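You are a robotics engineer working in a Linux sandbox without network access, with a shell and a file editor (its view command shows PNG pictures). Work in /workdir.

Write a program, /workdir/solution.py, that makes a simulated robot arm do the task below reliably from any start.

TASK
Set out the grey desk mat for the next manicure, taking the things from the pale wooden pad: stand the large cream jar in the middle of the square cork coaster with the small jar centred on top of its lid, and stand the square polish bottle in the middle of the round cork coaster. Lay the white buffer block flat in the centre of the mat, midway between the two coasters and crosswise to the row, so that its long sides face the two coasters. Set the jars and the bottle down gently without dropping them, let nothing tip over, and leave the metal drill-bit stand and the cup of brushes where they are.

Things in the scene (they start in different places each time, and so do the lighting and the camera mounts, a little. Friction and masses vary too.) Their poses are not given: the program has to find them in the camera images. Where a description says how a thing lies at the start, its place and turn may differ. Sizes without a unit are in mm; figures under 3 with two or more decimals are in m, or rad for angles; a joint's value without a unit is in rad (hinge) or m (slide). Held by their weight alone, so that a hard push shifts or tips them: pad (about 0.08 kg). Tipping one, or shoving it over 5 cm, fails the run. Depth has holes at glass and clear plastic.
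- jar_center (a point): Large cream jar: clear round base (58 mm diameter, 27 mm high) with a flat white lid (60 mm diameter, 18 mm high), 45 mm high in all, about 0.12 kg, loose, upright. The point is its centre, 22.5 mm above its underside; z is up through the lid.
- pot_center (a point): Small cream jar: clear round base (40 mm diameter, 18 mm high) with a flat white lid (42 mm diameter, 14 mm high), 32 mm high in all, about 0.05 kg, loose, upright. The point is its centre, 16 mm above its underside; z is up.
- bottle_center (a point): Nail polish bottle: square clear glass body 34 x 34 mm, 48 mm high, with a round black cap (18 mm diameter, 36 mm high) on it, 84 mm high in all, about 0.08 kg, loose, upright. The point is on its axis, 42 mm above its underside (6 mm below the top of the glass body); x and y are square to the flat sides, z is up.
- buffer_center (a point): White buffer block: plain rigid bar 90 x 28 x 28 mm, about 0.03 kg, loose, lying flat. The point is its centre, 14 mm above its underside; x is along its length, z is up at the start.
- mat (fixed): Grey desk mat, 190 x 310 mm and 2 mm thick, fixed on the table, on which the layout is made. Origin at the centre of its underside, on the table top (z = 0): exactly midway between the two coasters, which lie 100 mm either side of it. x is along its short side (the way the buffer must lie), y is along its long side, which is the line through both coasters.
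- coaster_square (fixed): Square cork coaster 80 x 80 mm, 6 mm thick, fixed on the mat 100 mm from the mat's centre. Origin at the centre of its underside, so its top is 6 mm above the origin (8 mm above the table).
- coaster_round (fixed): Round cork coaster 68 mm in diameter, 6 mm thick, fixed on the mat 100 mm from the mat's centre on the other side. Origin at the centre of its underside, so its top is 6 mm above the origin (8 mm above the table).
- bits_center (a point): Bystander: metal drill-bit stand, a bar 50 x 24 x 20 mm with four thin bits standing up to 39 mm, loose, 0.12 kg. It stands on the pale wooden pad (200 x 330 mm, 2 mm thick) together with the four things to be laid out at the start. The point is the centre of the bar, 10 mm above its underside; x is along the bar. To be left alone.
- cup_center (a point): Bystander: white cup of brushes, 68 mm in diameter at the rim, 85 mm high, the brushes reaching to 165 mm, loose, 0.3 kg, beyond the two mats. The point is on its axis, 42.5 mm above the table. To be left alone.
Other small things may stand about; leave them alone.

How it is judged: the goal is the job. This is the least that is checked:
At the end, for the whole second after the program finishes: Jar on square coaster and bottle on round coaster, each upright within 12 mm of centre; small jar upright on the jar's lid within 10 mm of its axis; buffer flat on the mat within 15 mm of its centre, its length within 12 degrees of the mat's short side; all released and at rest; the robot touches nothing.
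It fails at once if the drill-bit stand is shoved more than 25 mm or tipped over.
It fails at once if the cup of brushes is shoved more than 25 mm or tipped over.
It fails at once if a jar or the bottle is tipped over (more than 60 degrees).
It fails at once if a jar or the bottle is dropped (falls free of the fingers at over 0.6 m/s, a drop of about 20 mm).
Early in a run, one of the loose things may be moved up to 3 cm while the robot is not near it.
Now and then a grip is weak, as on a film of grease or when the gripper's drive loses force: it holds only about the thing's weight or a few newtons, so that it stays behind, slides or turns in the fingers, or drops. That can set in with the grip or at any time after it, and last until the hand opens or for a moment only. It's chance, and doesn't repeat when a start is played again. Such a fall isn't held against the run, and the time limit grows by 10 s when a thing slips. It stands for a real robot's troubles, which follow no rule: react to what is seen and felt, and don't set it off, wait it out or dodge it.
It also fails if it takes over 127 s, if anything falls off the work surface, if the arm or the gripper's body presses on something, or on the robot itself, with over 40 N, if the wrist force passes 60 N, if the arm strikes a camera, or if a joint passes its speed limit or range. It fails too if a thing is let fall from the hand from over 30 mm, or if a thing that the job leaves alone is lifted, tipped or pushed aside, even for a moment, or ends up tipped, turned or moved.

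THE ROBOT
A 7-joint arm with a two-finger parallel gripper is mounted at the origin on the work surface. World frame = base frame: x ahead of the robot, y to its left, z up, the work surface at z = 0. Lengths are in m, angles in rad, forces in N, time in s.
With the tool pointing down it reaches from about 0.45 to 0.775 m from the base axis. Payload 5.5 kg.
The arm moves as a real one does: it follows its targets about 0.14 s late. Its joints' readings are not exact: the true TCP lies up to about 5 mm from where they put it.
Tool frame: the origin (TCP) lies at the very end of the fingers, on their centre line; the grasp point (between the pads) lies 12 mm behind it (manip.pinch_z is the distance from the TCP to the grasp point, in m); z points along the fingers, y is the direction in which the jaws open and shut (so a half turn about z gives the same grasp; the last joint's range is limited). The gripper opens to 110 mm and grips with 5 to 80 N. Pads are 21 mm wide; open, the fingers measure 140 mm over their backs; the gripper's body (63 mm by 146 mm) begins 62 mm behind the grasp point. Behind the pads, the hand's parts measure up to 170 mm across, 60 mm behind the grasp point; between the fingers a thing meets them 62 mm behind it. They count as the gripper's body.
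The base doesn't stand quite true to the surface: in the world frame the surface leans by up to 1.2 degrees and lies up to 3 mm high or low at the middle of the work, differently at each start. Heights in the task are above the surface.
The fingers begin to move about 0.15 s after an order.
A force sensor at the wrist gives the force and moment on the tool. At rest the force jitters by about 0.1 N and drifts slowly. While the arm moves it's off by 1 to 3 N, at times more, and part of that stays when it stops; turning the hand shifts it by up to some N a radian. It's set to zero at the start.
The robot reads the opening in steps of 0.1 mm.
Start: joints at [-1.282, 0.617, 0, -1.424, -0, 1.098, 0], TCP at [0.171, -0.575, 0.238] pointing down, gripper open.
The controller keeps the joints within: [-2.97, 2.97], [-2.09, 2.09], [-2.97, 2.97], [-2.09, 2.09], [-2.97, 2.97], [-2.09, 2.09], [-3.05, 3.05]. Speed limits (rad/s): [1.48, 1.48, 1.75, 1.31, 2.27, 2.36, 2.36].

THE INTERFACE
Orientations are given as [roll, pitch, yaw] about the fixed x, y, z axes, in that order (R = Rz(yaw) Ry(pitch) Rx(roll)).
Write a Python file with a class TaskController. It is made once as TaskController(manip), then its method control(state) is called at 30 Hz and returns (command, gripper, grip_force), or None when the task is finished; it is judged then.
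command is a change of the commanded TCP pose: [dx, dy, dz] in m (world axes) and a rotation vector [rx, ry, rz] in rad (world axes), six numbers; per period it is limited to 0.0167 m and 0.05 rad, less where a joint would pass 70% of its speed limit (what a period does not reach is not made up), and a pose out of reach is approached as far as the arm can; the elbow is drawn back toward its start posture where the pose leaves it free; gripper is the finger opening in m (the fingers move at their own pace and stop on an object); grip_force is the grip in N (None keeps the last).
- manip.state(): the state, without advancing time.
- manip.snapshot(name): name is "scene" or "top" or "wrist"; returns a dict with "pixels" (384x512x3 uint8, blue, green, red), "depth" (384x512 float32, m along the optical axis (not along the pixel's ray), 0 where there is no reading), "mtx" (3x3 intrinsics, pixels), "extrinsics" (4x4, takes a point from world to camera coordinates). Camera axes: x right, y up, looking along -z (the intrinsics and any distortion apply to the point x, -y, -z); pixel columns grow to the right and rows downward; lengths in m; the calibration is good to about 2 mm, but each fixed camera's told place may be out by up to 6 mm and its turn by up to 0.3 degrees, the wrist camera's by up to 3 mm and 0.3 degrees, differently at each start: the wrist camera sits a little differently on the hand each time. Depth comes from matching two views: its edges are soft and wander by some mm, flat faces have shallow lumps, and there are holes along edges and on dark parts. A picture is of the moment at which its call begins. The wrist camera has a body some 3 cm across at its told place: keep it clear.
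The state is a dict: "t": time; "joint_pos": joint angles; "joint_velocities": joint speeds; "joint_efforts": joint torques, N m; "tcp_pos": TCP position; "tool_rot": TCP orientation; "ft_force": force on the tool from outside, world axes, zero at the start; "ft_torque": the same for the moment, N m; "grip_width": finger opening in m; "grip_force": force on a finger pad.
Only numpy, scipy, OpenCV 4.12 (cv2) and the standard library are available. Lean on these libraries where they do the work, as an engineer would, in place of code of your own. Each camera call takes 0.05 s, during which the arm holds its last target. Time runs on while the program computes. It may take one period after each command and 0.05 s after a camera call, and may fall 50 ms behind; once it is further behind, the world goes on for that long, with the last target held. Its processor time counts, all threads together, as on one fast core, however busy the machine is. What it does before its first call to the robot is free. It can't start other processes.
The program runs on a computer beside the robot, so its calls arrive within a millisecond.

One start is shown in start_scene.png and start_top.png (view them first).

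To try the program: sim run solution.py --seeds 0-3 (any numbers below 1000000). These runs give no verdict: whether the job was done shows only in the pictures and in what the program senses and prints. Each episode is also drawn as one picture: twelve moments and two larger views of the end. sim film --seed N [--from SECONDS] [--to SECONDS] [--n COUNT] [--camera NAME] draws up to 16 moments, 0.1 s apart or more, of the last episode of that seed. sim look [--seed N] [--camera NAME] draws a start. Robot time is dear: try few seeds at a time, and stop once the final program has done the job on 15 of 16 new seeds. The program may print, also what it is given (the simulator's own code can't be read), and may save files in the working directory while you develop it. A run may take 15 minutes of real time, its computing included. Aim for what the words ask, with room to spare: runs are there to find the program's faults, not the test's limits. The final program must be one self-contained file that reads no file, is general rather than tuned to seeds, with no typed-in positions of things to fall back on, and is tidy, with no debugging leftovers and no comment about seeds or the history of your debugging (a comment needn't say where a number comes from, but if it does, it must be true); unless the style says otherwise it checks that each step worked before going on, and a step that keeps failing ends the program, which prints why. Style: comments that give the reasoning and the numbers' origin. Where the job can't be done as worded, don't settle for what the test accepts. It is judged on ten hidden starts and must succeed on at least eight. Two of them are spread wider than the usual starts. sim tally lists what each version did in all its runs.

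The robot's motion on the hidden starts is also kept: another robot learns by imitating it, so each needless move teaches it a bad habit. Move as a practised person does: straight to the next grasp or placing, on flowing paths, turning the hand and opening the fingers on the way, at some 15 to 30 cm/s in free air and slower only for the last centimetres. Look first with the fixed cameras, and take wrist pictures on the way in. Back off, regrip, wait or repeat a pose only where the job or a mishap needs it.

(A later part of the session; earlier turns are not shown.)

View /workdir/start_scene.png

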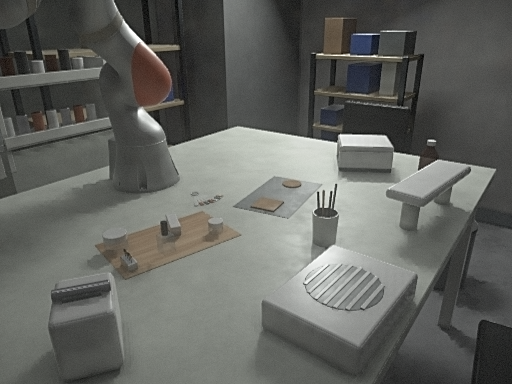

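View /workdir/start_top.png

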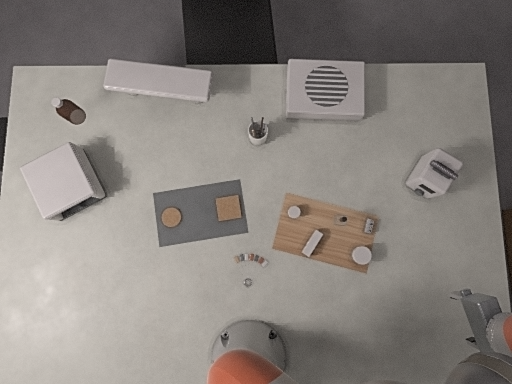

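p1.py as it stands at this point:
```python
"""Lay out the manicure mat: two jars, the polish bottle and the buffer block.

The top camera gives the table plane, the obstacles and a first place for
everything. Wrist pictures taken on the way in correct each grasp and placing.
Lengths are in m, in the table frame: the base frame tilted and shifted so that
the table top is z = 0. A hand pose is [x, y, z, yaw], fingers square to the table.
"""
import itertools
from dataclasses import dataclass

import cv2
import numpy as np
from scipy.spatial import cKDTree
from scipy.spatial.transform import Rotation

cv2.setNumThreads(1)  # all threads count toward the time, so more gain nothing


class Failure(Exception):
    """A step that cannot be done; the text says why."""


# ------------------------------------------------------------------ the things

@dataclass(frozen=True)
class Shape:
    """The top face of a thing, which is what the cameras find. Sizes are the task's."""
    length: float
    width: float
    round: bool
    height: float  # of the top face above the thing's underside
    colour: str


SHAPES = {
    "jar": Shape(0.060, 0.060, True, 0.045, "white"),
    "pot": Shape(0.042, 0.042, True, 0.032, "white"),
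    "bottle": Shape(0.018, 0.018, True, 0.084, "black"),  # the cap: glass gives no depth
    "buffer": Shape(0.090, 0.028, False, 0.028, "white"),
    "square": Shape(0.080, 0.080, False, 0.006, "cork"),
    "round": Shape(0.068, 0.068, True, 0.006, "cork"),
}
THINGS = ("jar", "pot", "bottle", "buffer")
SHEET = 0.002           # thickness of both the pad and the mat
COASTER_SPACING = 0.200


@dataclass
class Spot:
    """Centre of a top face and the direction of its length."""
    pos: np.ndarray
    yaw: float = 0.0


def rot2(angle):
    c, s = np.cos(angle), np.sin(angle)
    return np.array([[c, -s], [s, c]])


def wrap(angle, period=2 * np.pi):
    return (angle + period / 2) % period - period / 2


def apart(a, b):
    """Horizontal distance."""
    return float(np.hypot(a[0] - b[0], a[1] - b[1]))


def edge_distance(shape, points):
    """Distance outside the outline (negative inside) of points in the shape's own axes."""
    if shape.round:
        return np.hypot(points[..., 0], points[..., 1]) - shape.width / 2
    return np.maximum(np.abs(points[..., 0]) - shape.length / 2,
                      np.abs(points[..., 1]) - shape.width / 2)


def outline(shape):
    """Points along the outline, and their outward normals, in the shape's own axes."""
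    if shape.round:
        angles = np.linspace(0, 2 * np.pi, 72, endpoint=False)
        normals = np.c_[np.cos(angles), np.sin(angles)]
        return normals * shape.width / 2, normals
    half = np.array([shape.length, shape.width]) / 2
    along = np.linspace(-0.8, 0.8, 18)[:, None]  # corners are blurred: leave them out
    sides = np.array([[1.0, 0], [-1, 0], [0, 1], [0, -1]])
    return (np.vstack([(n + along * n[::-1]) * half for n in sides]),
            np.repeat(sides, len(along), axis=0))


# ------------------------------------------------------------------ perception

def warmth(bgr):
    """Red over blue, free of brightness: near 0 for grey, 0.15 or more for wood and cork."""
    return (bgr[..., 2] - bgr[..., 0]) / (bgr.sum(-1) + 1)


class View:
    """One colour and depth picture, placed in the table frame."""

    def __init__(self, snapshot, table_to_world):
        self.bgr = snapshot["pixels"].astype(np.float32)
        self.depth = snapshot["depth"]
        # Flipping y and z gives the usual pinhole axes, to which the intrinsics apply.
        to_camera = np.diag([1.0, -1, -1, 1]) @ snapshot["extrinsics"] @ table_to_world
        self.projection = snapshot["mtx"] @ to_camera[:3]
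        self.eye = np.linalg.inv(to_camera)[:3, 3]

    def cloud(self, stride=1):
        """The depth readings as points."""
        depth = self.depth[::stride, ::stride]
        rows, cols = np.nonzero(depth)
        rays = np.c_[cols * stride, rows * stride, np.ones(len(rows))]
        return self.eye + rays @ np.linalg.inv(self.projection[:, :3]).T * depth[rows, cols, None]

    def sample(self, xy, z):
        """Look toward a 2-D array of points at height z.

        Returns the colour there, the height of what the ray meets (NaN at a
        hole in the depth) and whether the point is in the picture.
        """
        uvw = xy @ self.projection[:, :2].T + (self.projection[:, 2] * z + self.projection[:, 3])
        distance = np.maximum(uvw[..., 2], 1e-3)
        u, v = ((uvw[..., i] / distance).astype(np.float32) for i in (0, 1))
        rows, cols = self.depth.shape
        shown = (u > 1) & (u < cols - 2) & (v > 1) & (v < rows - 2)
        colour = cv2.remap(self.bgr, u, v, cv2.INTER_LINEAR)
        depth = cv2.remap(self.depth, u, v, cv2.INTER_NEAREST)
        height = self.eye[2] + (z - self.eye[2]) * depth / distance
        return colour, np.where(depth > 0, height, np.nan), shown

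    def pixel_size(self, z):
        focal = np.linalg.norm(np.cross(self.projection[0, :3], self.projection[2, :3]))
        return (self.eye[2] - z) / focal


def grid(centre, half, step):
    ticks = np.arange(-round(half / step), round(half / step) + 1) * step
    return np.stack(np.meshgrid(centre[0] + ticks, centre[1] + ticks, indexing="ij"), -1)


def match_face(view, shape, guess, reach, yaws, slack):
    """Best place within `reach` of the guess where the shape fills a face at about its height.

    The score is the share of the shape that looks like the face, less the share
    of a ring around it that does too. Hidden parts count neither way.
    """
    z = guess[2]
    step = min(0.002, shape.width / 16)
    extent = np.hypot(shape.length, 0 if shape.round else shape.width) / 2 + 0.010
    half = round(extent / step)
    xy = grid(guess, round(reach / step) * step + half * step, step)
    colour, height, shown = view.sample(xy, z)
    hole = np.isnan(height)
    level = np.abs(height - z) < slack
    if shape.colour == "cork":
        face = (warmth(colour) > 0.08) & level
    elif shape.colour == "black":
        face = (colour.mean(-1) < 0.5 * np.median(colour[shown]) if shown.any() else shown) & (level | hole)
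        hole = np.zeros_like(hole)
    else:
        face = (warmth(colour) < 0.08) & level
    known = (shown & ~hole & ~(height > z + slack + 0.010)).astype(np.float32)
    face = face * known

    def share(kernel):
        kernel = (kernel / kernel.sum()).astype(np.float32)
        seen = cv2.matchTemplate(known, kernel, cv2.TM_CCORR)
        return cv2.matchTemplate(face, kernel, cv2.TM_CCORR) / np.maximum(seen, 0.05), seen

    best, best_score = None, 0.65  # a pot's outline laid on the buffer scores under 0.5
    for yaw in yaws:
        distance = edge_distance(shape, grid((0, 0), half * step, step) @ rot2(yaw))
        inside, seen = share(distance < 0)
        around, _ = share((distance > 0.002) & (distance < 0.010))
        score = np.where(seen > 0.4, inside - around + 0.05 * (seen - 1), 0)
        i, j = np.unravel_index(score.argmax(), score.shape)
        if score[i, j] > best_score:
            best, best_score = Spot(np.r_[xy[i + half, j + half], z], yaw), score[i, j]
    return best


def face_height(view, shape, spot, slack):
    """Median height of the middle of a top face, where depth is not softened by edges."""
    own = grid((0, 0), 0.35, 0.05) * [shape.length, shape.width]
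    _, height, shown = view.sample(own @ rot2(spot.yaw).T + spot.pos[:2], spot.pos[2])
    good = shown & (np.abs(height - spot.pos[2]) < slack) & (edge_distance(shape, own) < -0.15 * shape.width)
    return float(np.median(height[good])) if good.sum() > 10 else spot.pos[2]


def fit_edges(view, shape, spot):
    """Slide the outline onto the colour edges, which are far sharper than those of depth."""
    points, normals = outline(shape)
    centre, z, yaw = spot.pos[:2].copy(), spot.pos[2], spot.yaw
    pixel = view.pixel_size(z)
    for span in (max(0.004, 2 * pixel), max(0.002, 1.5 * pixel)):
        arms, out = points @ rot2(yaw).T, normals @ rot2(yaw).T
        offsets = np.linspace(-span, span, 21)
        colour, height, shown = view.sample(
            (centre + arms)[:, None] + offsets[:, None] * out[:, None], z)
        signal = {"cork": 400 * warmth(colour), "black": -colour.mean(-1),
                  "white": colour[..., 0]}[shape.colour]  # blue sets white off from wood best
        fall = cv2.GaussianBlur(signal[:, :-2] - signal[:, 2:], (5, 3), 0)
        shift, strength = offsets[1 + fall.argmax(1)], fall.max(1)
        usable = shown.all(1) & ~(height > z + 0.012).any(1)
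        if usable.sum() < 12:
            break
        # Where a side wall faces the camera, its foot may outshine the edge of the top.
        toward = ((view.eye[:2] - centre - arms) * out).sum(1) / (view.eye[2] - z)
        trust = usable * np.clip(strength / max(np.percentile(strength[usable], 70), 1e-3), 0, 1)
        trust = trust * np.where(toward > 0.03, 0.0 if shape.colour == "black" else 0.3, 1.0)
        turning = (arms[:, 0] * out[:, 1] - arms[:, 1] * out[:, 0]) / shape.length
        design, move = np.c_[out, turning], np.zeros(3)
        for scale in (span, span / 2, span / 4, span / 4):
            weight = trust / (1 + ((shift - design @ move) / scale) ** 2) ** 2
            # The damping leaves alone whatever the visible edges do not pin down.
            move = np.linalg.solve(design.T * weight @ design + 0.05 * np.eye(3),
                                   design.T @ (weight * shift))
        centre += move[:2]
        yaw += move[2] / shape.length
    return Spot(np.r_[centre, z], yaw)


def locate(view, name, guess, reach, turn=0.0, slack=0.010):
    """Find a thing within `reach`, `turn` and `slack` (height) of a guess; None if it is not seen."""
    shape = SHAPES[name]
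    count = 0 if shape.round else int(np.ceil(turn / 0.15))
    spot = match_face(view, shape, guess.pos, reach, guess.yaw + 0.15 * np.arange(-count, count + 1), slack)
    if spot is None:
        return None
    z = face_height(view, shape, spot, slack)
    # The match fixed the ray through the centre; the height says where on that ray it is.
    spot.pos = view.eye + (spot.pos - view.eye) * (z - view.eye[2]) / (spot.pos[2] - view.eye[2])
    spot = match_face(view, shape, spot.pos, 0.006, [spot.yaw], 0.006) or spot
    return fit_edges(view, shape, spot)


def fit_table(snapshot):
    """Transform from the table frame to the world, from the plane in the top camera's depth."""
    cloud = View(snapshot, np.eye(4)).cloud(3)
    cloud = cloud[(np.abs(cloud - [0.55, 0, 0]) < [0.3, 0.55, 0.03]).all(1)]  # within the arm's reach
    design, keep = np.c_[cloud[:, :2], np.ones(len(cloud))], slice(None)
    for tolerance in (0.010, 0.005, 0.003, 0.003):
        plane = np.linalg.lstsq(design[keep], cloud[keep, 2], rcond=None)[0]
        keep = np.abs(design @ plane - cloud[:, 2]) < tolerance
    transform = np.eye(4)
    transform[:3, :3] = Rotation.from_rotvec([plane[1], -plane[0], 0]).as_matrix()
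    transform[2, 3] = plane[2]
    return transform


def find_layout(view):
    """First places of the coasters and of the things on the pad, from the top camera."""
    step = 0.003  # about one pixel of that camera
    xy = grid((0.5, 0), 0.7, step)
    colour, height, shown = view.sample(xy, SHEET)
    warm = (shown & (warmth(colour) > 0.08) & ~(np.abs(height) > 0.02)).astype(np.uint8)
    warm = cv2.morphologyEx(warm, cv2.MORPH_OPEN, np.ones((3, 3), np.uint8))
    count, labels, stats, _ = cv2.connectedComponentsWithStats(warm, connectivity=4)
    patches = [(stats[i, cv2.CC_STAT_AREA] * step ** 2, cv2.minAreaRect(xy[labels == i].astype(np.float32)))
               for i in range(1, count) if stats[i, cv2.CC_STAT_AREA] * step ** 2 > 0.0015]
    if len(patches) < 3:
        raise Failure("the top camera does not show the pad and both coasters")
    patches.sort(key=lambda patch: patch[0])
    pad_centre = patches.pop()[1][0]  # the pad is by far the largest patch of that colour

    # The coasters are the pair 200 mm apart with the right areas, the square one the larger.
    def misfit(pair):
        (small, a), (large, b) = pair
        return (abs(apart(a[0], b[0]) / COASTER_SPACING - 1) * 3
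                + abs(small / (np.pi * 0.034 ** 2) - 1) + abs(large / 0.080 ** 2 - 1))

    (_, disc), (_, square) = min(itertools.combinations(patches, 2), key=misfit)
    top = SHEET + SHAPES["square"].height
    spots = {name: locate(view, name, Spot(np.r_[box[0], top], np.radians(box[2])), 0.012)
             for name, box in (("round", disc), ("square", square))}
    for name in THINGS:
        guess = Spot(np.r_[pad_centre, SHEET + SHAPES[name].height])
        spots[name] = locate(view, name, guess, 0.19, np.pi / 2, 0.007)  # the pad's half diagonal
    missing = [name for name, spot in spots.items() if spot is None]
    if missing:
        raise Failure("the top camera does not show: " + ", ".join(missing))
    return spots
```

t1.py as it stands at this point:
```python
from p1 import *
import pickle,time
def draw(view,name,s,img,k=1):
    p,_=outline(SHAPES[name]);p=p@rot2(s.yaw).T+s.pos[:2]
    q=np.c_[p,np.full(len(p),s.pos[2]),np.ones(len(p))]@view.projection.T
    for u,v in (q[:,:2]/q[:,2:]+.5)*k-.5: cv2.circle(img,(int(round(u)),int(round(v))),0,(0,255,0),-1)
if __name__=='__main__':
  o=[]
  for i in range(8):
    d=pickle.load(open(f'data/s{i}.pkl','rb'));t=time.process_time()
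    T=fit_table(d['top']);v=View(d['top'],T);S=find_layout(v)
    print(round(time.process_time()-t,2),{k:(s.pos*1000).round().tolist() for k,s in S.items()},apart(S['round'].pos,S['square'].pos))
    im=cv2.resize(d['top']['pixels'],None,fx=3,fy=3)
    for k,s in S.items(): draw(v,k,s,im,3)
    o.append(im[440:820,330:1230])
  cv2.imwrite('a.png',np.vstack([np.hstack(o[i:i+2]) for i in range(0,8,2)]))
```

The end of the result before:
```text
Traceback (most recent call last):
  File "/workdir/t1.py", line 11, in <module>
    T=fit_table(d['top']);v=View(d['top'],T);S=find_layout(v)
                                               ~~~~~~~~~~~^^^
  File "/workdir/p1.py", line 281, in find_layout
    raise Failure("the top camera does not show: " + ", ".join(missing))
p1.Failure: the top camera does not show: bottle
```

```bash
cd /workdir; cat > t2.py <<'E'
from p1 import *
import p1,pickle,re
src=open('p1.py').read().replace("best_score = None, 0.65","best_score = None, 0.1").replace("    return best\n","    if reach>.1:print(round(float(best_score),2),end=' ')\n    return best\n")
for f in (.5,.6,.7):
  g={};exec(src.replace("0.5 * np.median",f"{f} * np.median"),g)
  for i in range(8):
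    d=pickle.load(open(f'data/s{i}.pkl','rb'))
    T=fit_table(d['top']);v=View(d['top'],T)
    try:g['find_layout'](v)
    except Exception as e:print(e,end='')
    print('|',end=' ')
  print()
E
python3 t2.py
```

```text
0.87 0.76 0.37 0.8 | 0.84 0.77 0.46 0.8 | 0.77 0.76 0.41 0.67 | 0.86 0.64 0.62 0.69 | 0.8 0.64 0.47 0.83 | 0.83 0.7 0.34 0.85 | 0.91 0.74 0.48 0.85 | 0.83 0.77 0.48 0.86 | 
0.87 0.76 0.41 0.8 | 0.84 0.77 0.46 0.8 | 0.77 0.76 0.46 0.67 | 0.86 0.64 0.72 0.69 | 0.8 0.64 0.47 0.83 | 0.83 0.7 0.37 0.85 | 0.91 0.74 0.6 0.85 | 0.83 0.77 0.52 0.86 | 
0.87 0.76 0.43 0.8 | 0.84 0.77 0.47 0.8 | 0.77 0.76 0.5 0.67 | 0.86 0.64 0.77 0.69 | 0.8 0.64 0.48 0.83 | 0.83 0.7 0.37 0.85 | 0.91 0.74 0.61 0.85 | 0.83 0.77 0.53 0.86 |
```

```bash
cd /workdir; python3 - <<'E'
s=open('p1.py').read()
a=s.index("    The score is the share");b=s.index("def face_height")
s=s[:a]+'''    Depth sags toward an edge, so only the core must be level with the guess; the
    rest of the shape must be raised, and a ring around it must not be. Hidden
    parts count neither way.
    """
    z = guess[2]
    step = min(0.002, shape.width / 16)
    half = round((np.hypot(shape.length, 0 if shape.round else shape.width) / 2 + 0.010) / step)
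    xy = grid(guess, (round(reach / step) + half) * step, step)
    colour, height, shown = view.sample(xy, z)
    known = shown & ~np.isnan(height) & ~(height > z + slack + 0.010)
    if not known.any():
        return None
    if shape.colour == "black":
        known |= shown & np.isnan(height)  # the holes around the cap are its glass
        tinted = colour.mean(-1) < 0.7 * np.median(view.bgr[::8, ::8])
    else:
        tinted = (warmth(colour) > 0.08) == (shape.colour == "cork")
    level = known & tinted & (np.abs(height - z) < slack)
    raised = known & tinted & (height > z - slack - 0.008)

    def share(mask, kernel):
        return cv2.matchTemplate(mask.astype(np.float32), (kernel / kernel.sum()).astype(np.float32),
                                 cv2.TM_CCORR)

    best, best_score = None, 0.7
    for yaw in yaws:
        distance = edge_distance(shape, grid((0, 0), half * step, step) @ rot2(yaw))
        core, inside = distance < -shape.width / 4, distance < 0
        ring = (distance > 0.003) & (distance < 0.010)
        seen = [np.maximum(share(known, part), 0.05) for part in (core, inside, ring)]
        score = (0.3 * share(level, core) / seen[0] + 0.7 * share(raised, inside) / seen[1]
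                 - share(raised, ring) / seen[2])
        score = np.where(seen[1] > 0.4, score - 0.05 * (1 - seen[1]), 0)
        i, j = np.unravel_index(score.argmax(), score.shape)
        if score[i, j] > best_score:
            best, best_score = Spot(np.r_[xy[i + half, j + half], z], yaw), score[i, j]
    return best


'''+s[b:]
open('p1.py','w').write(s)
E
cat > t2.py <<'E'
from p1 import *
import p1,pickle,re
src=open('p1.py').read().replace("best_score = None, 0.7","best_score = None, 0.1;sec=0").replace("    return best\n","    if reach>.1:print('%.2f/%.2f'%(best_score,second(SS,step)),end=' ')\n    return best\n").replace("    for yaw in yaws:\n","    SS=[]\n    for yaw in yaws:\n").replace("        i, j = np.unravel_index(score","        SS.append(score)\n        i, j = np.unravel_index(score")
def second(SS,step):
    s=np.max(SS,0);i,j=np.unravel_index(s.argmax(),s.shape);k=int(.035/step);s[max(i-k,0):i+k,max(j-k,0):j+k]=0;return s.max()
g={'second':second};exec(src,g)
for i in range(8):
    d=pickle.load(open(f'data/s{i}.pkl','rb'))
    T=fit_table(d['top']);v=View(d['top'],T)
    try:g['find_layout'](v)
    except Exception as e:print(e,end='')
    print()
E
python3 t2.py;OMP_NUM_THREADS=1 python3 t1.py
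```

```text
0.98/0.20 0.93/0.64 0.73/0.00 0.95/0.49 
0.96/0.17 0.96/0.69 0.83/0.00 0.92/0.50 
0.94/0.16 0.96/0.54 0.83/0.00 0.90/0.45 
0.95/0.10 0.92/0.51 0.92/0.00 0.94/0.42 
0.95/0.19 0.87/0.57 0.91/0.00 0.95/0.48 
0.96/0.10 0.91/0.65 0.77/0.00 0.95/0.47 
0.98/0.27 0.93/0.63 0.90/0.04 0.97/0.46 
0.96/0.35 0.95/0.69 0.83/0.39 0.96/0.52 
0.15 {'round': [533.0, -395.0, 5.0], 'square': [524.0, -194.0, 6.0], 'jar': [437.0, 191.0, 48.0], 'pot': [596.0, 385.0, 35.0], 'bottle': [485.0, 339.0, 84.0], 'buffer': [549.0, 231.0, 30.0]} 0.20054899021781514
0.15 {'round': [547.0, 409.0, 8.0], 'square': [500.0, 214.0, 9.0], 'jar': [486.0, -163.0, 47.0], 'pot': [567.0, -92.0, 33.0], 'bottle': [474.0, -325.0, 81.0], 'buffer': [566.0, -241.0, 30.0]} 0.20025153105869883
0.14 {'round': [602.0, -40.0, 7.0], 'square': [656.0, -236.0, 7.0], 'jar': [427.0, 57.0, 48.0], 'pot': [530.0, 301.0, 34.0], 'bottle': [434.0, 223.0, 82.0], 'buffer': [517.0, 141.0, 28.0]} 0.20301648028259145
0.14 {'round': [511.0, 87.0, 8.0], 'square': [570.0, 283.0, 8.0], 'jar': [481.0, -218.0, 47.0], 'pot': [387.0, -292.0, 33.0], 'bottle': [406.0, -122.0, 85.0], 'buffer': [509.0, -60.0, 29.0]} 0.20496209652671304
0.14 {'round': [476.0, -419.0, 7.0], 'square': [505.0, -222.0, 7.0], 'jar': [496.0, 420.0, 47.0], 'pot': [390.0, 190.0, 32.0], 'bottle': [411.0, 340.0, 84.0], 'buffer': [484.0, 265.0, 29.0]} 0.1997596032825499
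0.14 {'round': [543.0, -349.0, 7.0], 'square': [577.0, -152.0, 9.0], 'jar': [469.0, 40.0, 44.0], 'pot': [476.0, 196.0, 32.0], 'bottle': [554.0, 113.0, 82.0], 'buffer': [572.0, 270.0, 29.0]} 0.19940495281276505
0.14 {'round': [465.0, 292.0, 10.0], 'square': [451.0, 94.0, 9.0], 'jar': [611.0, -42.0, 46.0], 'pot': [532.0, -138.0, 33.0], 'bottle': [622.0, -208.0, 83.0], 'buffer': [540.0, -287.0, 29.0]} 0.1984036955132382
0.14 {'round': [470.0, 374.0, 7.0], 'square': [425.0, 186.0, 9.0], 'jar': [578.0, -62.0, 46.0], 'pot': [566.0, -227.0, 34.0], 'bottle': [671.0, 7.0, 82.0], 'buffer': [666.0, -150.0, 30.0]} 0.19336679960097367
```

View /workdir/a.png

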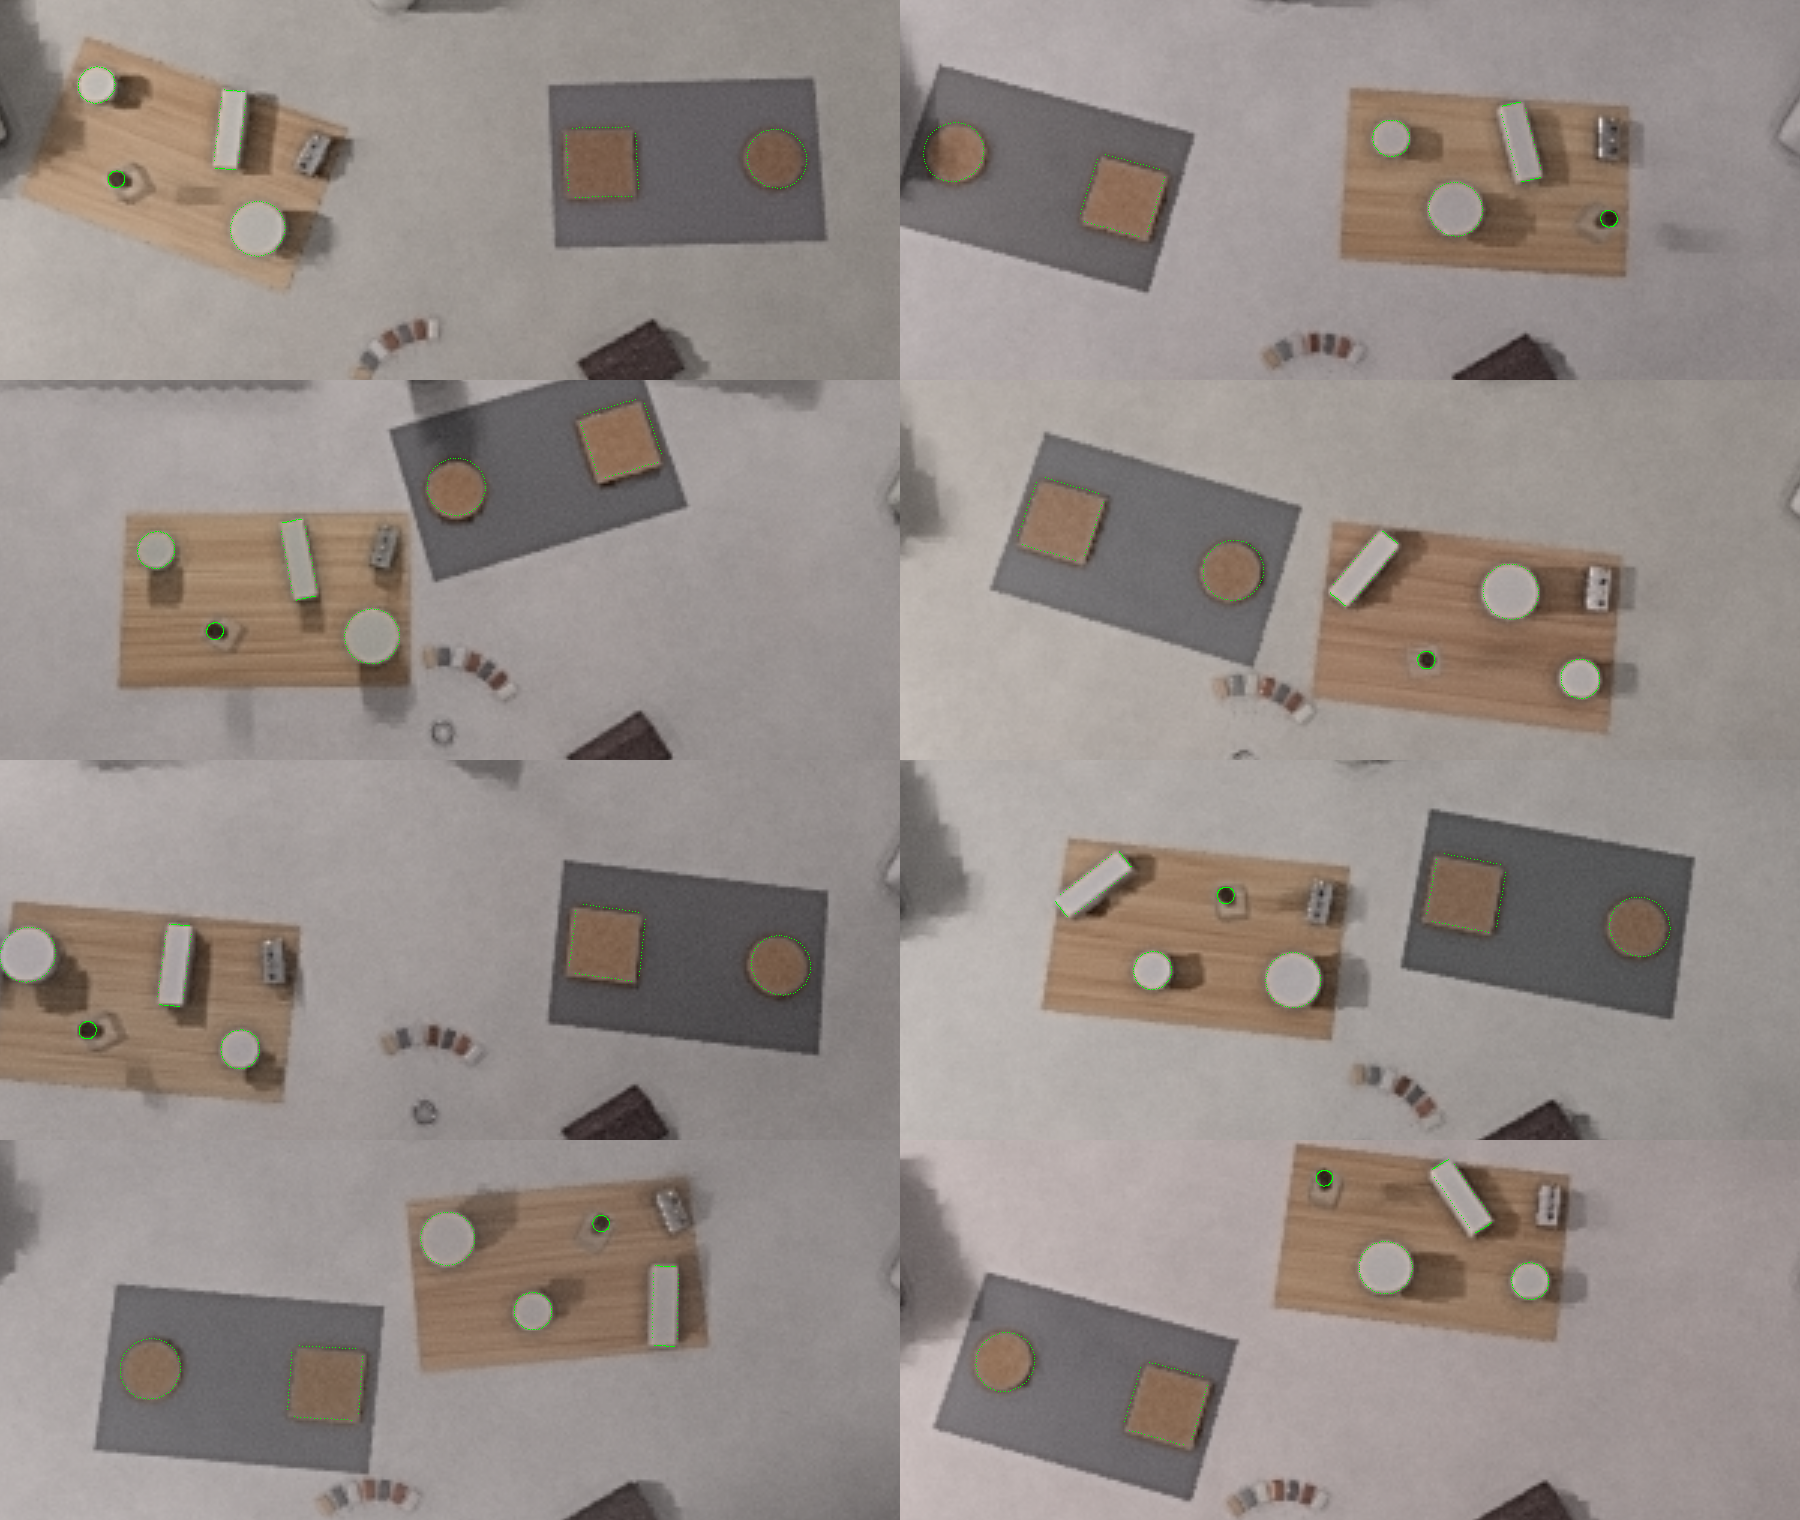

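```bash
cd /workdir; python3 - <<'E'
s=open('p1.py').read()
s=s.replace('''"cork": 400 * warmth(colour), "black"''','''"cork": colour[..., 2] - 0.5 * colour[..., 0], "black"''')
s=s.replace('''np.where(toward > 0.03, 0.0 if shape.colour == "black" else 0.3, 1.0)''','''np.where(toward > 0.03, {"cork": 0.7, "white": 0.3, "black": 0.0}[shape.colour], 1.0)''')
s=s.replace("def match_face(view, shape, guess, reach, yaws, slack):","def match_face(view, shape, guess, reach, yaws, slack, visible):")
s=s.replace("seen[1] > 0.4,","seen[1] > visible,").replace("best_score = None, 0.7","best_score = None, 0.6 if shape.colour == \"black\" else 0.72")
s=s.replace("turn=0.0, slack=0.010):","turn=0.0, slack=0.010, visible=0.6):")
s=s.replace("    spot = match_face(view, shape, guess.pos, reach, guess.yaw + 0.15 * np.arange(-count, count + 1), slack)","    yaws = guess.yaw + 0.15 * np.arange(-count, count + 1)\n    spot = match_face(view, shape, guess.pos, reach, yaws, slack, visible)")
s=s.replace("[spot.yaw], 0.006)","[spot.yaw], 0.006, visible)").replace("from scipy.spatial import cKDTree\n","")
open('p1.py','w').write(s)
E
cat > p2.py <<'E'


# ------------------------------------------------------------------- clearance

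def find_obstacles(view, spots):
    """Everything that is to be left alone, as upright columns [x, y, top]."""
    cell = 0.008
    cloud = view.cloud()
    # The robot's base and its parked hand stand at x < 0.3.
    cloud = cloud[(cloud[:, 2] > 0.014) & (cloud[:, 0] > 0.3) & (np.hypot(cloud[:, 0], cloud[:, 1]) < 0.95)]
    for name in THINGS:
        own = (cloud[:, :2] - spots[name].pos[:2]) @ rot2(spots[name].yaw)
        blur = 0.028 if name == "bottle" else 0.014  # soft depth edges, and the glass under the cap
        cloud = cloud[edge_distance(SHAPES[name], own) > blur]
    tops = np.zeros((240, 240), np.float32)
    corner = np.array([0.0, -0.96])
    np.maximum.at(tops, tuple(((cloud[:, :2] - corner) / cell).astype(int).T), cloud[:, 2])
    count, labels, stats, _ = cv2.connectedComponentsWithStats((tops > 0).astype(np.uint8))
    for i in range(1, count):
        blob = labels == i
        if stats[i, cv2.CC_STAT_AREA] < 4:
            tops[blob] = 0  # depth noise
        elif tops[blob].max() < 0.06:
            tops[blob] = np.maximum(tops[blob], 0.041)  # drill bits are too thin to show
        elif max(stats[i, 2:4]) * cell < 0.13:
            # So are brushes: whatever is as slim as the cup is taken to reach as high as they do.
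            blob = cv2.dilate(blob.astype(np.uint8), np.ones((3, 3), np.uint8)) > 0
            tops[blob] = np.maximum(tops[blob], 0.168)
    return np.c_[(np.argwhere(tops > 0) + 0.5) * cell + corner, tops[tops > 0]]


def thing_columns(name, spot):
    """The columns that a thing fills."""
    rim = outline(SHAPES[name])[0][::3] @ rot2(spot.yaw).T + spot.pos[:2]
    columns = np.c_[rim, np.full(len(rim), spot.pos[2])]
    if name == "bottle":  # the glass: 24 mm to its corners, 36 mm below the top of the cap
        glass = (columns - spot.pos) * 0.024 / 0.009 + spot.pos - [0, 0, 0.036]
        columns = np.vstack([columns, glass])
    return columns


def hand_boxes(opening, load=None):
    """The hand as boxes about the TCP: [centre x, half x, half y, height of the underside]."""
    boxes = [[0, 0.011, opening / 2 + 0.015, 0],  # fingers
             [0, 0.032, 0.085, 0.072],            # gripper body
             [-0.068, 0.036, 0.024, 0.118],       # camera, told to be 84 mm aside and 137 mm up
             [0, 0.075, 0.075, 0.150]]            # wrist
    if load:
        shape = SHAPES[load]
        half = (0.024, 0.024) if load == "bottle" else (shape.length / 2, shape.width / 2)
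        boxes.append([0, *half, GRASP_DEPTH[load] - shape.height])
    return np.array(boxes)


def gaps(pose, boxes, columns):
    """Sideways and upward gap between each box of the hand and each column."""
    own = (columns[:, :2] - pose[:2]) @ rot2(pose[3])
    dx = np.maximum(np.abs(own[:, 0] - boxes[:, 0, None]) - boxes[:, 1, None], 0)
    dy = np.maximum(np.abs(own[:, 1]) - boxes[:, 2, None], 0)
    return np.hypot(dx, dy), pose[2] + boxes[:, 3, None] - columns[:, 2]


def nearby(columns, pos):
    return columns[(np.abs(columns[:, :2] - pos[:2]) < 0.16).all(1)]


def clearance(pose, boxes, columns):
    side, up = gaps(pose, boxes, nearby(columns, pose))
    return float(np.hypot(side, np.maximum(up, 0)).min(initial=1.0))


def safe_height(pose, boxes, columns):
    """Lowest TCP height for passing by: 20 mm over all that is, or could have been moved, in the way."""
    side, up = gaps(pose, boxes, nearby(columns, pose))
    return pose[2] + 0.020 - up[side < 0.035].min(initial=1.0)


# ---------------------------------------------------------------------- motion

PERIOD = 1 / 30
LAG = 0.14           # of the arm behind its targets
RAMP = 0.35          # time to reach speed, and to stop
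TRAVEL_SPEED = 0.29
RISE_SPEED = 0.20
CLOSE_IN_SPEED = 0.10
TOUCH_SPEED = 0.015
TURN_SPEED = 1.1
# The controller cuts a step short at 70% of a joint's limit; stay under that (joints 1, 2, 4, 6, 7).
JOINT_SPEEDS = 0.62 * np.array([1.48, 1.48, 1.31, 2.36, 2.36])
# Link lengths of a KUKA iiwa 14. They reproduce the start pose with 284 mm from wrist to TCP.
SHOULDER, UPPER_ARM, FOREARM, HAND = 0.36, 0.42, 0.40, 0.284
INNER_REACH = 0.422  # the elbow's limit keeps the wrist 412 mm from the shoulder


def wrist_turn(pose):
    """About the angle of the last joint, which is 0 when the tool's x points at the base."""
    return np.arctan2(pose[1], pose[0]) + np.pi - pose[3]


def joint_angles(pose):
    """Joints 1, 2, 4, 6 and 7 with the elbow up; close enough to foresee their speeds."""
    out, up = np.hypot(pose[0], pose[1]), pose[2] + HAND - SHOULDER
    elbow = np.arccos(np.clip((out ** 2 + up ** 2 - UPPER_ARM ** 2 - FOREARM ** 2)
                              / (2 * UPPER_ARM * FOREARM), -1, 1))
    shoulder = np.arctan2(out, up) - np.arctan2(FOREARM * np.sin(elbow), UPPER_ARM + FOREARM * np.cos(elbow))
    return np.array([np.arctan2(pose[1], pose[0]), shoulder, elbow, shoulder + elbow, wrist_turn(pose)])


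def tool_rotation(pose):
    """Fingers down. Too near the base the hand leans outward a little, to spare the elbow."""
    out = np.hypot(pose[0], pose[1])
    lean = max(0.0, INNER_REACH - out) / HAND
    return (Rotation.from_rotvec(lean * np.array([-pose[1], pose[0], 0]) / out)
            * Rotation.from_euler("xyz", [np.pi, 0, pose[3]]))


class Stroke:
    """One smooth displacement: speed up, cruise, slow down. Overlapping strokes make a flowing path."""

    def __init__(self, delta, speed, start=0.0, bow=0.0, ramp=RAMP):
        self.delta, self.start, self.bow, self.ramp = np.array(delta, float), start, bow, ramp
        self.span = max(np.linalg.norm(self.delta[:3]) / speed, abs(self.delta[3]) / TURN_SPEED, ramp)

    @property
    def end(self):
        return self.start + self.span + self.ramp

    def progress(self, time):
        def run_up(t):  # distance covered under a raised-cosine start to unit speed
            early = np.clip(t, 0, self.ramp)
            return (early - np.sin(np.pi * early / self.ramp) * self.ramp / np.pi) / 2 + np.maximum(t - self.ramp, 0)
        return (run_up(time - self.start) - run_up(time - self.start - self.span)) / self.span

    def offset(self, share):
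        return self.delta * share + self.bow * 4 * share * (1 - share)


def vertical(rise):
    return np.array([0, 0, rise, 0.0])


class Path:
    """The commanded hand pose: a sum of strokes on a clock that slows where a joint would be too fast."""

    def __init__(self, pose):
        self.origin, self.strokes, self.clock = pose, [], 0.0

    def at(self, time):
        return self.origin + sum(s.offset(s.progress(time)) for s in self.strokes)

    @property
    def pose(self):
        return self.at(self.clock)

    @property
    def goal(self):
        return self.origin + sum(s.delta for s in self.strokes)

    @property
    def time_left(self):
        return max([s.end - self.clock for s in self.strokes] + [0.0])

    def add(self, stroke):
        stroke.start += self.clock
        self.strokes.append(stroke)

    def cut(self):
        self.origin, self.strokes = self.pose, []

    def advance(self, rate=1.0):
        change = joint_angles(self.at(self.clock + PERIOD)) - joint_angles(self.pose)
        self.clock += PERIOD * min(rate, 1 / max((np.abs(change) / JOINT_SPEEDS).max() / PERIOD, 1.0))
        if self.time_left == 0:
            self.cut()

    def travel(self, goal, boxes, columns, lift_out):
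        """Up, across and down to `goal`, overlapped as far as the things in the way allow.

        The first `lift_out` of the rise is all but straight up.
        """
        start = self.goal
        across = Stroke((goal - start) * [1, 1, 0, 1], TRAVEL_SPEED)
        # A straight line may cut inside the arm's reach: bow it outward just enough.
        shares = np.linspace(0, 1, 25)
        middle = (start + goal)[:2] / 2
        limit = min(0.46, np.hypot(*start[:2]), np.hypot(*goal[:2])) - 0.002
        for bow in np.arange(0, 0.25, 0.01):
            across.bow = bow * np.r_[middle / np.hypot(*middle), 0, 0]
            poses = np.array([start + across.offset(share) for share in shares])
            if np.hypot(poses[:, 0], poses[:, 1]).min() > limit:
                break
        length = np.linalg.norm(np.diff(poses[:, :2], axis=0), axis=1).sum()
        across.span = max(across.span, length / TRAVEL_SPEED)
        swept = length + 0.08 * abs(across.delta[3])  # the hand's ends are some 80 mm from its axis
        heights = np.array([safe_height(pose, boxes, columns) for pose in poses])

        def floor(share):
            # The last stretch slopes down from 35 mm higher, which gives the camera its view.
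            wanted = np.maximum(np.interp(share, shares, heights),
                                np.minimum(goal[2] + np.minimum(0.035, (1 - share) * swept),
                                           start[2] + lift_out + share * swept))
            wanted = np.maximum(wanted, np.minimum(start[2] + lift_out, goal[2] + (1 - share) * swept))
            # Both ends are known to be clear, and can be left and reached steeply.
            return np.minimum(wanted, np.minimum(start[2] + 10 * share * swept,
                                                 goal[2] + 10 * (1 - share) * swept))

        peak = max(floor(np.linspace(0, 1, 200)).max(), start[2], goal[2])
        up, down = Stroke(vertical(peak - start[2]), RISE_SPEED), Stroke(vertical(goal[2] - peak), RISE_SPEED)
        times = np.arange(0, up.end + across.end + down.end, PERIOD)

        def too_low(ceiling, strokes):
            z = start[2] + sum(s.delta[2] * s.progress(times) for s in strokes)
            return (z < np.minimum(floor(across.progress(times)), ceiling) - 0.002).any()

        while across.start < up.end and too_low(peak, [up]):
            across.start += PERIOD
        down.start = max(up.end - RAMP, across.end - down.end) if up.delta[2] > 0 else max(0, across.end - down.end)
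        while down.start < across.end and too_low(peak, [up, down]):
            down.start += PERIOD
        for stroke in (up, across, down):
            if np.abs(stroke.delta).max() > 1e-5:
                self.add(stroke)


# -------------------------------------------------------------------- the task

# How far the fingertips go below a thing's top. The pads then cover the lid, the
# cap or the upper buffer, above the centre of mass, and stay 8 mm clear of the support.
GRASP_DEPTH = {"jar": 0.024, "pot": 0.021, "bottle": 0.027, "buffer": 0.020}
GRIP_FORCE = 20.0
JAW_ROOM = 0.028     # the opening beyond a thing's width
HOVER = 0.020        # the last stretch before a grasp or placing begins this far clear
TOUCH_FORCE = 2.5
ATTEMPTS = 4


class Slip(Exception):
    """The thing is no longer in the fingers."""


class TaskController:
    """Runs the job as a generator that yields one command per period."""

    def __init__(self, manip):
        self.manip = manip
        self.steps = self.run()
        self.state = None
        self.opening = 0.110
        self.held = None

    def control(self, state):
        self.state = state
        try:
            return next(self.steps, None)
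        except Failure as failure:
            print(f"Stopped at {state['t']:.1f} s: {failure}.")
            return None

    def note(self, *a):
        pass

    # -- moving and sensing

    def hand(self, state=None):
        """The measured hand pose."""
        state = state or self.state
        tilt = self.table[:3, :3]
        x_axis = tilt.T @ Rotation.from_euler("xyz", state["tool_rot"]).as_matrix()[:, 0]
        return np.r_[tilt.T @ (state["tcp_pos"] - self.table[:3, 3]), np.arctan2(x_axis[1], x_axis[0])]

    def step(self, rate=1.0):
        """Command one period along the path."""
        self.path.advance(rate)
        pose = self.path.pose
        position = (self.table @ np.r_[pose[:3], 1])[:3]
        rotation = Rotation.from_matrix(self.table[:3, :3]) * tool_rotation(pose)
        move = position - self.sent_position
        turn = (rotation * self.sent_rotation.inv()).as_rotvec()
        turn *= min(1.0, 0.049 / max(np.linalg.norm(turn), 1e-9))
        self.sent_position, self.sent_rotation = position, Rotation.from_rotvec(turn) * self.sent_rotation
        yield np.r_[move, turn], self.opening, GRIP_FORCE
        if self.held and self.state["grip_width"] < SHAPES[self.held].width - 0.006:
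            raise Slip

    def follow(self, time_left=0.0):
        while self.path.time_left > time_left:
            yield from self.step()

    def wait(self, duration):
        for _ in range(round(duration / PERIOD)):
            yield from self.step()

    def brake(self):
        for rate in np.linspace(1, 0, 9)[1:-1]:
            if self.path.strokes:
                yield from self.step(rate)
        self.path.cut()

    def look(self, camera="wrist"):
        """Take a picture, and bring up to date all that it shows well."""
        self.hand_at_picture = self.hand(self.manip.state())
        view = View(self.manip.snapshot(camera), self.table)
        return view

    def update(self, view, name, reach, turn=0.0, visible=0.6):
        spot = locate(view, name, self.spots[name], reach, turn, visible=visible)
        self.note("see", name, self.spots[name], spot)
        if spot:
            self.spots[name] = spot
        return spot is not None

    def update_coasters(self, view):
        before = {name: self.spots[name].pos for name in ("square", "round")}
        seen = [name for name in before if self.update(view, name, 0.018, visible=0.25)]
        if len(seen) == 1:  # they are fixed to one mat, so the other one is off by as much
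            other = "round" if seen == ["square"] else "square"
            self.spots[other].pos = before[other] + self.spots[seen[0]].pos - before[seen[0]]
        return seen

    def columns(self, without=()):
        return np.vstack([self.obstacles] + [thing_columns(name, self.spots[name])
                                             for name in THINGS if name not in without])

    # -- planning

    def target(self, name):
        """The surface point on which a thing is to stand, and the way it is to lie."""
        square, disc = self.spots["square"].pos, self.spots["round"].pos
        if name == "buffer":
            row = square - disc
            return Spot((square + disc) / 2 - [0, 0, SHAPES["square"].height],
                        np.arctan2(row[1], row[0]) + np.pi / 2)
        return Spot({"jar": square, "bottle": disc, "pot": self.spots["jar"].pos}[name])

    def choose_pose(self, name, point, direction):
        """The hand pose at a point that takes least turning and leaves room all round."""
        now = self.path.goal[3]
        if SHAPES[name].round:
            yaws = now + np.radians(np.arange(-180, 181, 10))
        else:
            yaws = now + wrap(direction - now, np.pi) + np.pi * np.arange(-1, 2)
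        boxes = hand_boxes(SHAPES[name].width + JAW_ROOM)
        columns = nearby(self.columns([name, "jar"] if self.held == "pot" else [name]), point)

        def cost(pose):  # each mm short of 25 mm of room is worth 0.1 rad, and more under 8 mm
            room = clearance(pose, boxes, columns)
            return abs(pose[3] - now) + 100 * max(0, 0.025 - room) + 1000 * max(0, 0.008 - room)

        poses = [np.r_[point, yaw] for yaw in yaws]
        return min((pose for pose in poses if abs(wrist_turn(pose)) < 2.8), key=cost)

    def grasp_pose(self, name):
        spot = self.spots[name]
        return self.choose_pose(name, spot.pos - [0, 0, GRASP_DEPTH[name]], spot.yaw)

    def plan_order(self):
        """The shortest round that has the jar and the buffer down before the small jar.

        Stacked, the jars would be as high as the gripper's body while it lays the
        buffer beside them. So is the bottle, which goes first if it stands that close.
        """
        hemmed_in = clearance(self.grasp_pose("buffer"), hand_boxes(0.028 + JAW_ROOM),
                              thing_columns("bottle", self.spots["bottle"])) < 0.015

        def allowed(order):
            before = lambda a, b: order.index(a) < order.index(b)
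            return before("jar", "pot") and before("buffer", "pot") and before("bottle", "buffer") == hemmed_in

        def length(order):
            stops = [self.path.goal]
            for name in order:
                stops += [self.spots[name].pos, self.target("jar" if name == "pot" else name).pos]
            return sum(map(apart, stops, stops[1:]))

        return list(min(filter(allowed, itertools.permutations(THINGS)), key=length))

    # -- the steps

    def steer(self, goal):
        """Blend a correction into the motion under way; the height is left to the caller."""
        delta = (goal - self.path.goal) * [1, 1, 0, 1]
        self.path.add(Stroke(delta, 0.15, ramp=0.2))
        return np.hypot(*delta[:2]) + 0.05 * abs(delta[3])

    def pick(self, name, lift_out):
        shape = SHAPES[name]
        above = vertical(GRASP_DEPTH[name] + HOVER)
        self.path.travel(self.grasp_pose(name) + above, hand_boxes(0.110), self.columns(), lift_out)
        while self.hand()[2] < self.clear_z:
            yield from self.step()
        if self.placed:
            self.update(self.look(), self.placed, 0.015, 0.15)
        self.opening = shape.width + JAW_ROOM
        yield from self.follow(0.5)
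        view = self.look()
        if not self.update(view, name, 0.045, 0.45):
            raise Failure("unseen " + name)
        goal = self.grasp_pose(name)
        if self.steer(goal) > 0.012:
            yield from self.follow(0.2)
        yield from self.follow(RAMP)
        self.path.add(Stroke(vertical(goal[2] - self.path.goal[2]), CLOSE_IN_SPEED))
        yield from self.follow(0.5)
        self.note("see2", name, self.spots[name], locate(self.look(), name, self.spots[name], 0.015))
        yield from self.follow()
        self.opening = 0.0
        for _ in range(45):
            yield from self.step()
            if self.state["grip_force"] > 0.7 * GRIP_FORCE:
                break
        self.held = name
        self.note("gripped", self.state["grip_width"], self.hand() - self.path.goal)

    def in_hand(self, view, name):
        hand = self.hand_at_picture
        guess = Spot(hand[:3] + [0, 0, GRASP_DEPTH[name]], hand[3])
        spot = locate(view, name, guess, 0.012, visible=0.3)
        self.note("hand", name, guess, spot)
        if spot:
            self.grip = Spot(np.r_[(spot.pos - hand[:3])[:2] @ rot2(hand[3]), spot.pos[2] - hand[2]])

    def place_pose(self, name):
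        target = self.target(name)
        pose = self.choose_pose(name, target.pos + [0, 0, SHAPES[name].height - self.grip.pos[2]], target.yaw)
        pose[:2] -= rot2(pose[3]) @ self.grip.pos[:2]
        return pose

    def place(self, name):
        self.grip = Spot(np.array([0, 0, GRASP_DEPTH[name]]))
        z0 = self.path.goal[2]
        self.path.travel(self.place_pose(name) + vertical(HOVER), hand_boxes(SHAPES[name].width, name),
                         self.columns([name]), 0.025)
        while self.hand()[2] < z0 + 0.012:
            yield from self.step()
        self.in_hand(self.look(), name)
        yield from self.follow(0.5)
        view = self.look()
        self.in_hand(view, name)
        if name == "pot":
            self.update(view, "jar", 0.015, visible=0.25)
        else:
            self.update_coasters(view)
        goal = self.place_pose(name)
        self.steer(goal)
        yield from self.follow(RAMP)
        self.path.add(Stroke(vertical(goal[2] + 0.003 - self.path.goal[2]), CLOSE_IN_SPEED))
        yield from self.follow(0.2)
        self.path.add(Stroke(vertical(-0.008), TOUCH_SPEED, ramp=0.2))
        yield from self.follow(0.55)
        rest = self.state["ft_force"][2]
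        while self.path.time_left > 0 and self.state["ft_force"][2] - rest < TOUCH_FORCE:
            yield from self.step()
        self.path.cut()
        self.note("touch", self.state["ft_force"][2] - rest, self.hand() - goal, self.path.goal - goal)
        self.held = None
        self.opening = SHAPES[name].width + JAW_ROOM
        target = self.target(name)
        self.spots[name] = Spot(target.pos + [0, 0, SHAPES[name].height], target.yaw)
        while self.state["grip_width"] < SHAPES[name].width + 0.004:
            yield from self.step()
        self.placed = name
        self.clear_z = self.spots[name].pos[2] + 0.003

    def run(self):
        snapshot = self.manip.snapshot("top")
        self.table = fit_table(snapshot)
        view = View(snapshot, self.table)
        self.spots = find_layout(view)
        self.obstacles = find_obstacles(view, self.spots)
        self.sent_position = np.array(self.state["tcp_pos"])
        self.sent_rotation = Rotation.from_euler("xyz", self.state["tool_rot"])
        self.path = Path(self.hand())
        self.placed, self.clear_z = None, 0
        lift_out = 0.0
        for name in self.plan_order():
            yield from self.pick(name, lift_out)
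            yield from self.place(name)
            lift_out = GRASP_DEPTH[name] + HOVER
        self.path.add(Stroke(vertical(0.07), RISE_SPEED))
        yield from self.follow()
        self.update(self.look(), self.placed, 0.015, 0.15)
E
cat > wrap.py <<'E'


# ---- development logging
import pickle, time, os
_Base = TaskController
class _M:
    def __init__(s, m, o): s.m, s.o = m, o
    def state(s): return s.m.state()
    def snapshot(s, n):
        r = s.m.snapshot(n); s.o.rec(('snap', n, s.o.state['t'], r)); return r
def _f(a):
    if isinstance(a, Spot): return f"{(a.pos*1000).round(1).tolist()}@{np.degrees(a.yaw):.0f}"
    if isinstance(a, np.ndarray): return str((a*1000).round(1).tolist())
    if isinstance(a, (float, np.floating)): return f"{a:.4f}"
    return str(a)
class TaskController(_Base):
    def __init__(s, m):
        os.makedirs('/workdir/logs', exist_ok=True)
        s.fn = f'/workdir/logs/{time.time_ns()%10**13//1000}_{os.getpid()}.pkl'; s.f = open(s.fn, 'wb'); print(s.fn)
        super().__init__(_M(m, s))
    def rec(s, x): pickle.dump(x, s.f); s.f.flush()
    def note(s, *a):
        s.rec(('note', s.state['t'], a))
        if len(a) == 4 and isinstance(a[2], Spot) and isinstance(a[3], Spot):
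            a = a[:2] + (a[3], 'd', np.r_[a[3].pos-a[2].pos, a[3].yaw-a[2].yaw])
        print(f"{s.state['t']:.2f}", *map(_f, a))
    def control(s, st):
        t = time.process_time(); r = super().control(st)
        if st['t'] == 0: s.rec(('table', s.table))
        s.rec(('tick', st, r, s.path.pose, s.hand(st), time.process_time()-t))
        return r
E
cat p1.py p2.py wrap.py > dev.py; python3 t1.py | awk '{print $NF}'; sim run dev.py --seeds 0
```

```text
0.19970694017262688
0.2010767228058482
0.20093337923751803
0.19985979761747874
0.19983437715025917
0.19932421941948886
0.19970638201493132
0.20029416281424187
seed 0: ran (27.68 s, 0.2 s of it while the program computed)
  peaks (forces smoothed over 0.04 s; joint_speed as a share of its limit): {'wrist_N': 34.63, 'joint_speed': 0.42}
  printed:
    /workdir/logs/2356865002_2215.pkl
    2.08 see jar [471.3, -222.0, 45.7]@0 d [-9.2, -4.1, -1.5, 0.0]
    2.60 see2 jar [471.6, -221.8, 46.0]@0 d [0.2, 0.2, 0.3, -0.0]
    3.42 gripped 0.0596 [0.0, 0.0, 0.0, 0.0]
    3.78 hand jar [471.2, -221.9, 61.8]@107 None
    5.53 hand jar [546.7, 175.6, 146.2]@107 None
    5.53 see square [566.0, 281.3, 8.3]@74 None
    5.53 see round [500.9, 84.3, 6.9]@90 d [-7.1, -5.7, -0.6, 0.0]
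    6.78 touch 2.7770 [-0.0, -0.0, -1.6, 0.0] [0.0, -0.0, -3.5, 0.0]
    7.48 see jar [557.5, 274.7, 51.5]@0 d [-1.4, -0.9, -1.1, 0.0]
    8.73 see buffer [501.8, -64.8, 29.0]@-42 d [-7.4, -4.9, -0.1, -17.0]
    9.22 see2 buffer [501.1, -65.1, 29.0]@-41 d [-0.7, -0.4, 0.0, 13.2]
    10.03 gripped 0.0280 [-0.0, 0.0, 0.0, 0.0]
    10.40 hand buffer [500.2, -64.6, 42.0]@137 d [-1.4, 0.1, 0.2, -21.5]
    11.38 hand buffer [524.2, 125.8, 83.5]@158 None
    11.38 see square [554.8, 265.6, 6.5]@74 d [-4.1, -10.0, -1.1, 4.0]
    11.38 see round [500.7, 84.2, 6.9]@90 d [-0.2, -0.1, 0.1, 0.0]
    12.57 touch 27.1337 [-0.0, 0.0, 0.0, 0.0] [0.0, 0.0, -2.0, 0.0]
    13.20 see buffer [528.5, 174.1, 28.8]@164 d [0.8, -0.8, 0.1, 4.6]
    14.48 see bottle [398.2, -127.3, 84.4]@-0 d [-8.2, -5.5, -0.5, 0.0]
    15.03 see2 bottle [398.4, -127.4, 84.8]@-0 d [0.2, -0.1, 0.4, -0.0]
    15.85 gripped 0.0175 [-0.0, 0.0, 0.0, 0.0]
    16.22 hand bottle [404.5, -127.8, 96.1]@163 d [6.5, -0.6, -2.5, 0.0]
    17.13 hand bottle [478.1, 36.3, 145.1]@163 None
    17.13 see square [554.8, 265.6, 6.5]@74 None
    17.13 see round [499.3, 84.4, 6.5]@90 d [-1.4, 0.2, -0.5, 0.0]
    18.48 touch 5.0695 [-0.0, -0.0, -3.1, 0.0] [-0.0, -0.0, -4.7, 0.0]
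    19.25 see bottle [493.6, 83.8, 90.7]@0 d [-5.7, -0.6, 0.3, 0.0]
    20.60 see pot [378.6, -296.0, 33.0]@0 d [-8.1, -3.6, 0.4, -0.0]
    21.05 see2 pot [378.9, -296.4, 33.2]@0 d [0.3, -0.4, 0.2, -0.0]
    21.87 gripped 0.0415 [-0.0, 0.0, 0.0, 0.0]
    22.23 hand pot [379.3, -296.8, 49.6]@163 d [0.7, -0.9, 0.5, 0.0]
    24.32 hand pot [545.4, 208.3, 141.7]@163 None
    24.32 see jar [557.3, 273.7, 51.0]@-0 d [-0.2, -1.0, -0.5, -0.0]
    25.43 touch 17.8600 [-0.0, 0.0, 0.5, 0.0] [0.0, 0.0, -1.5, 0.0]
    26.33 see pot [557.6, 273.2, 83.3]@-0 d [0.3, -0.5, 0.3, -0.0]
seed 0 drawn, picture: /workdir/pics/film_9_0.png
1 run
```

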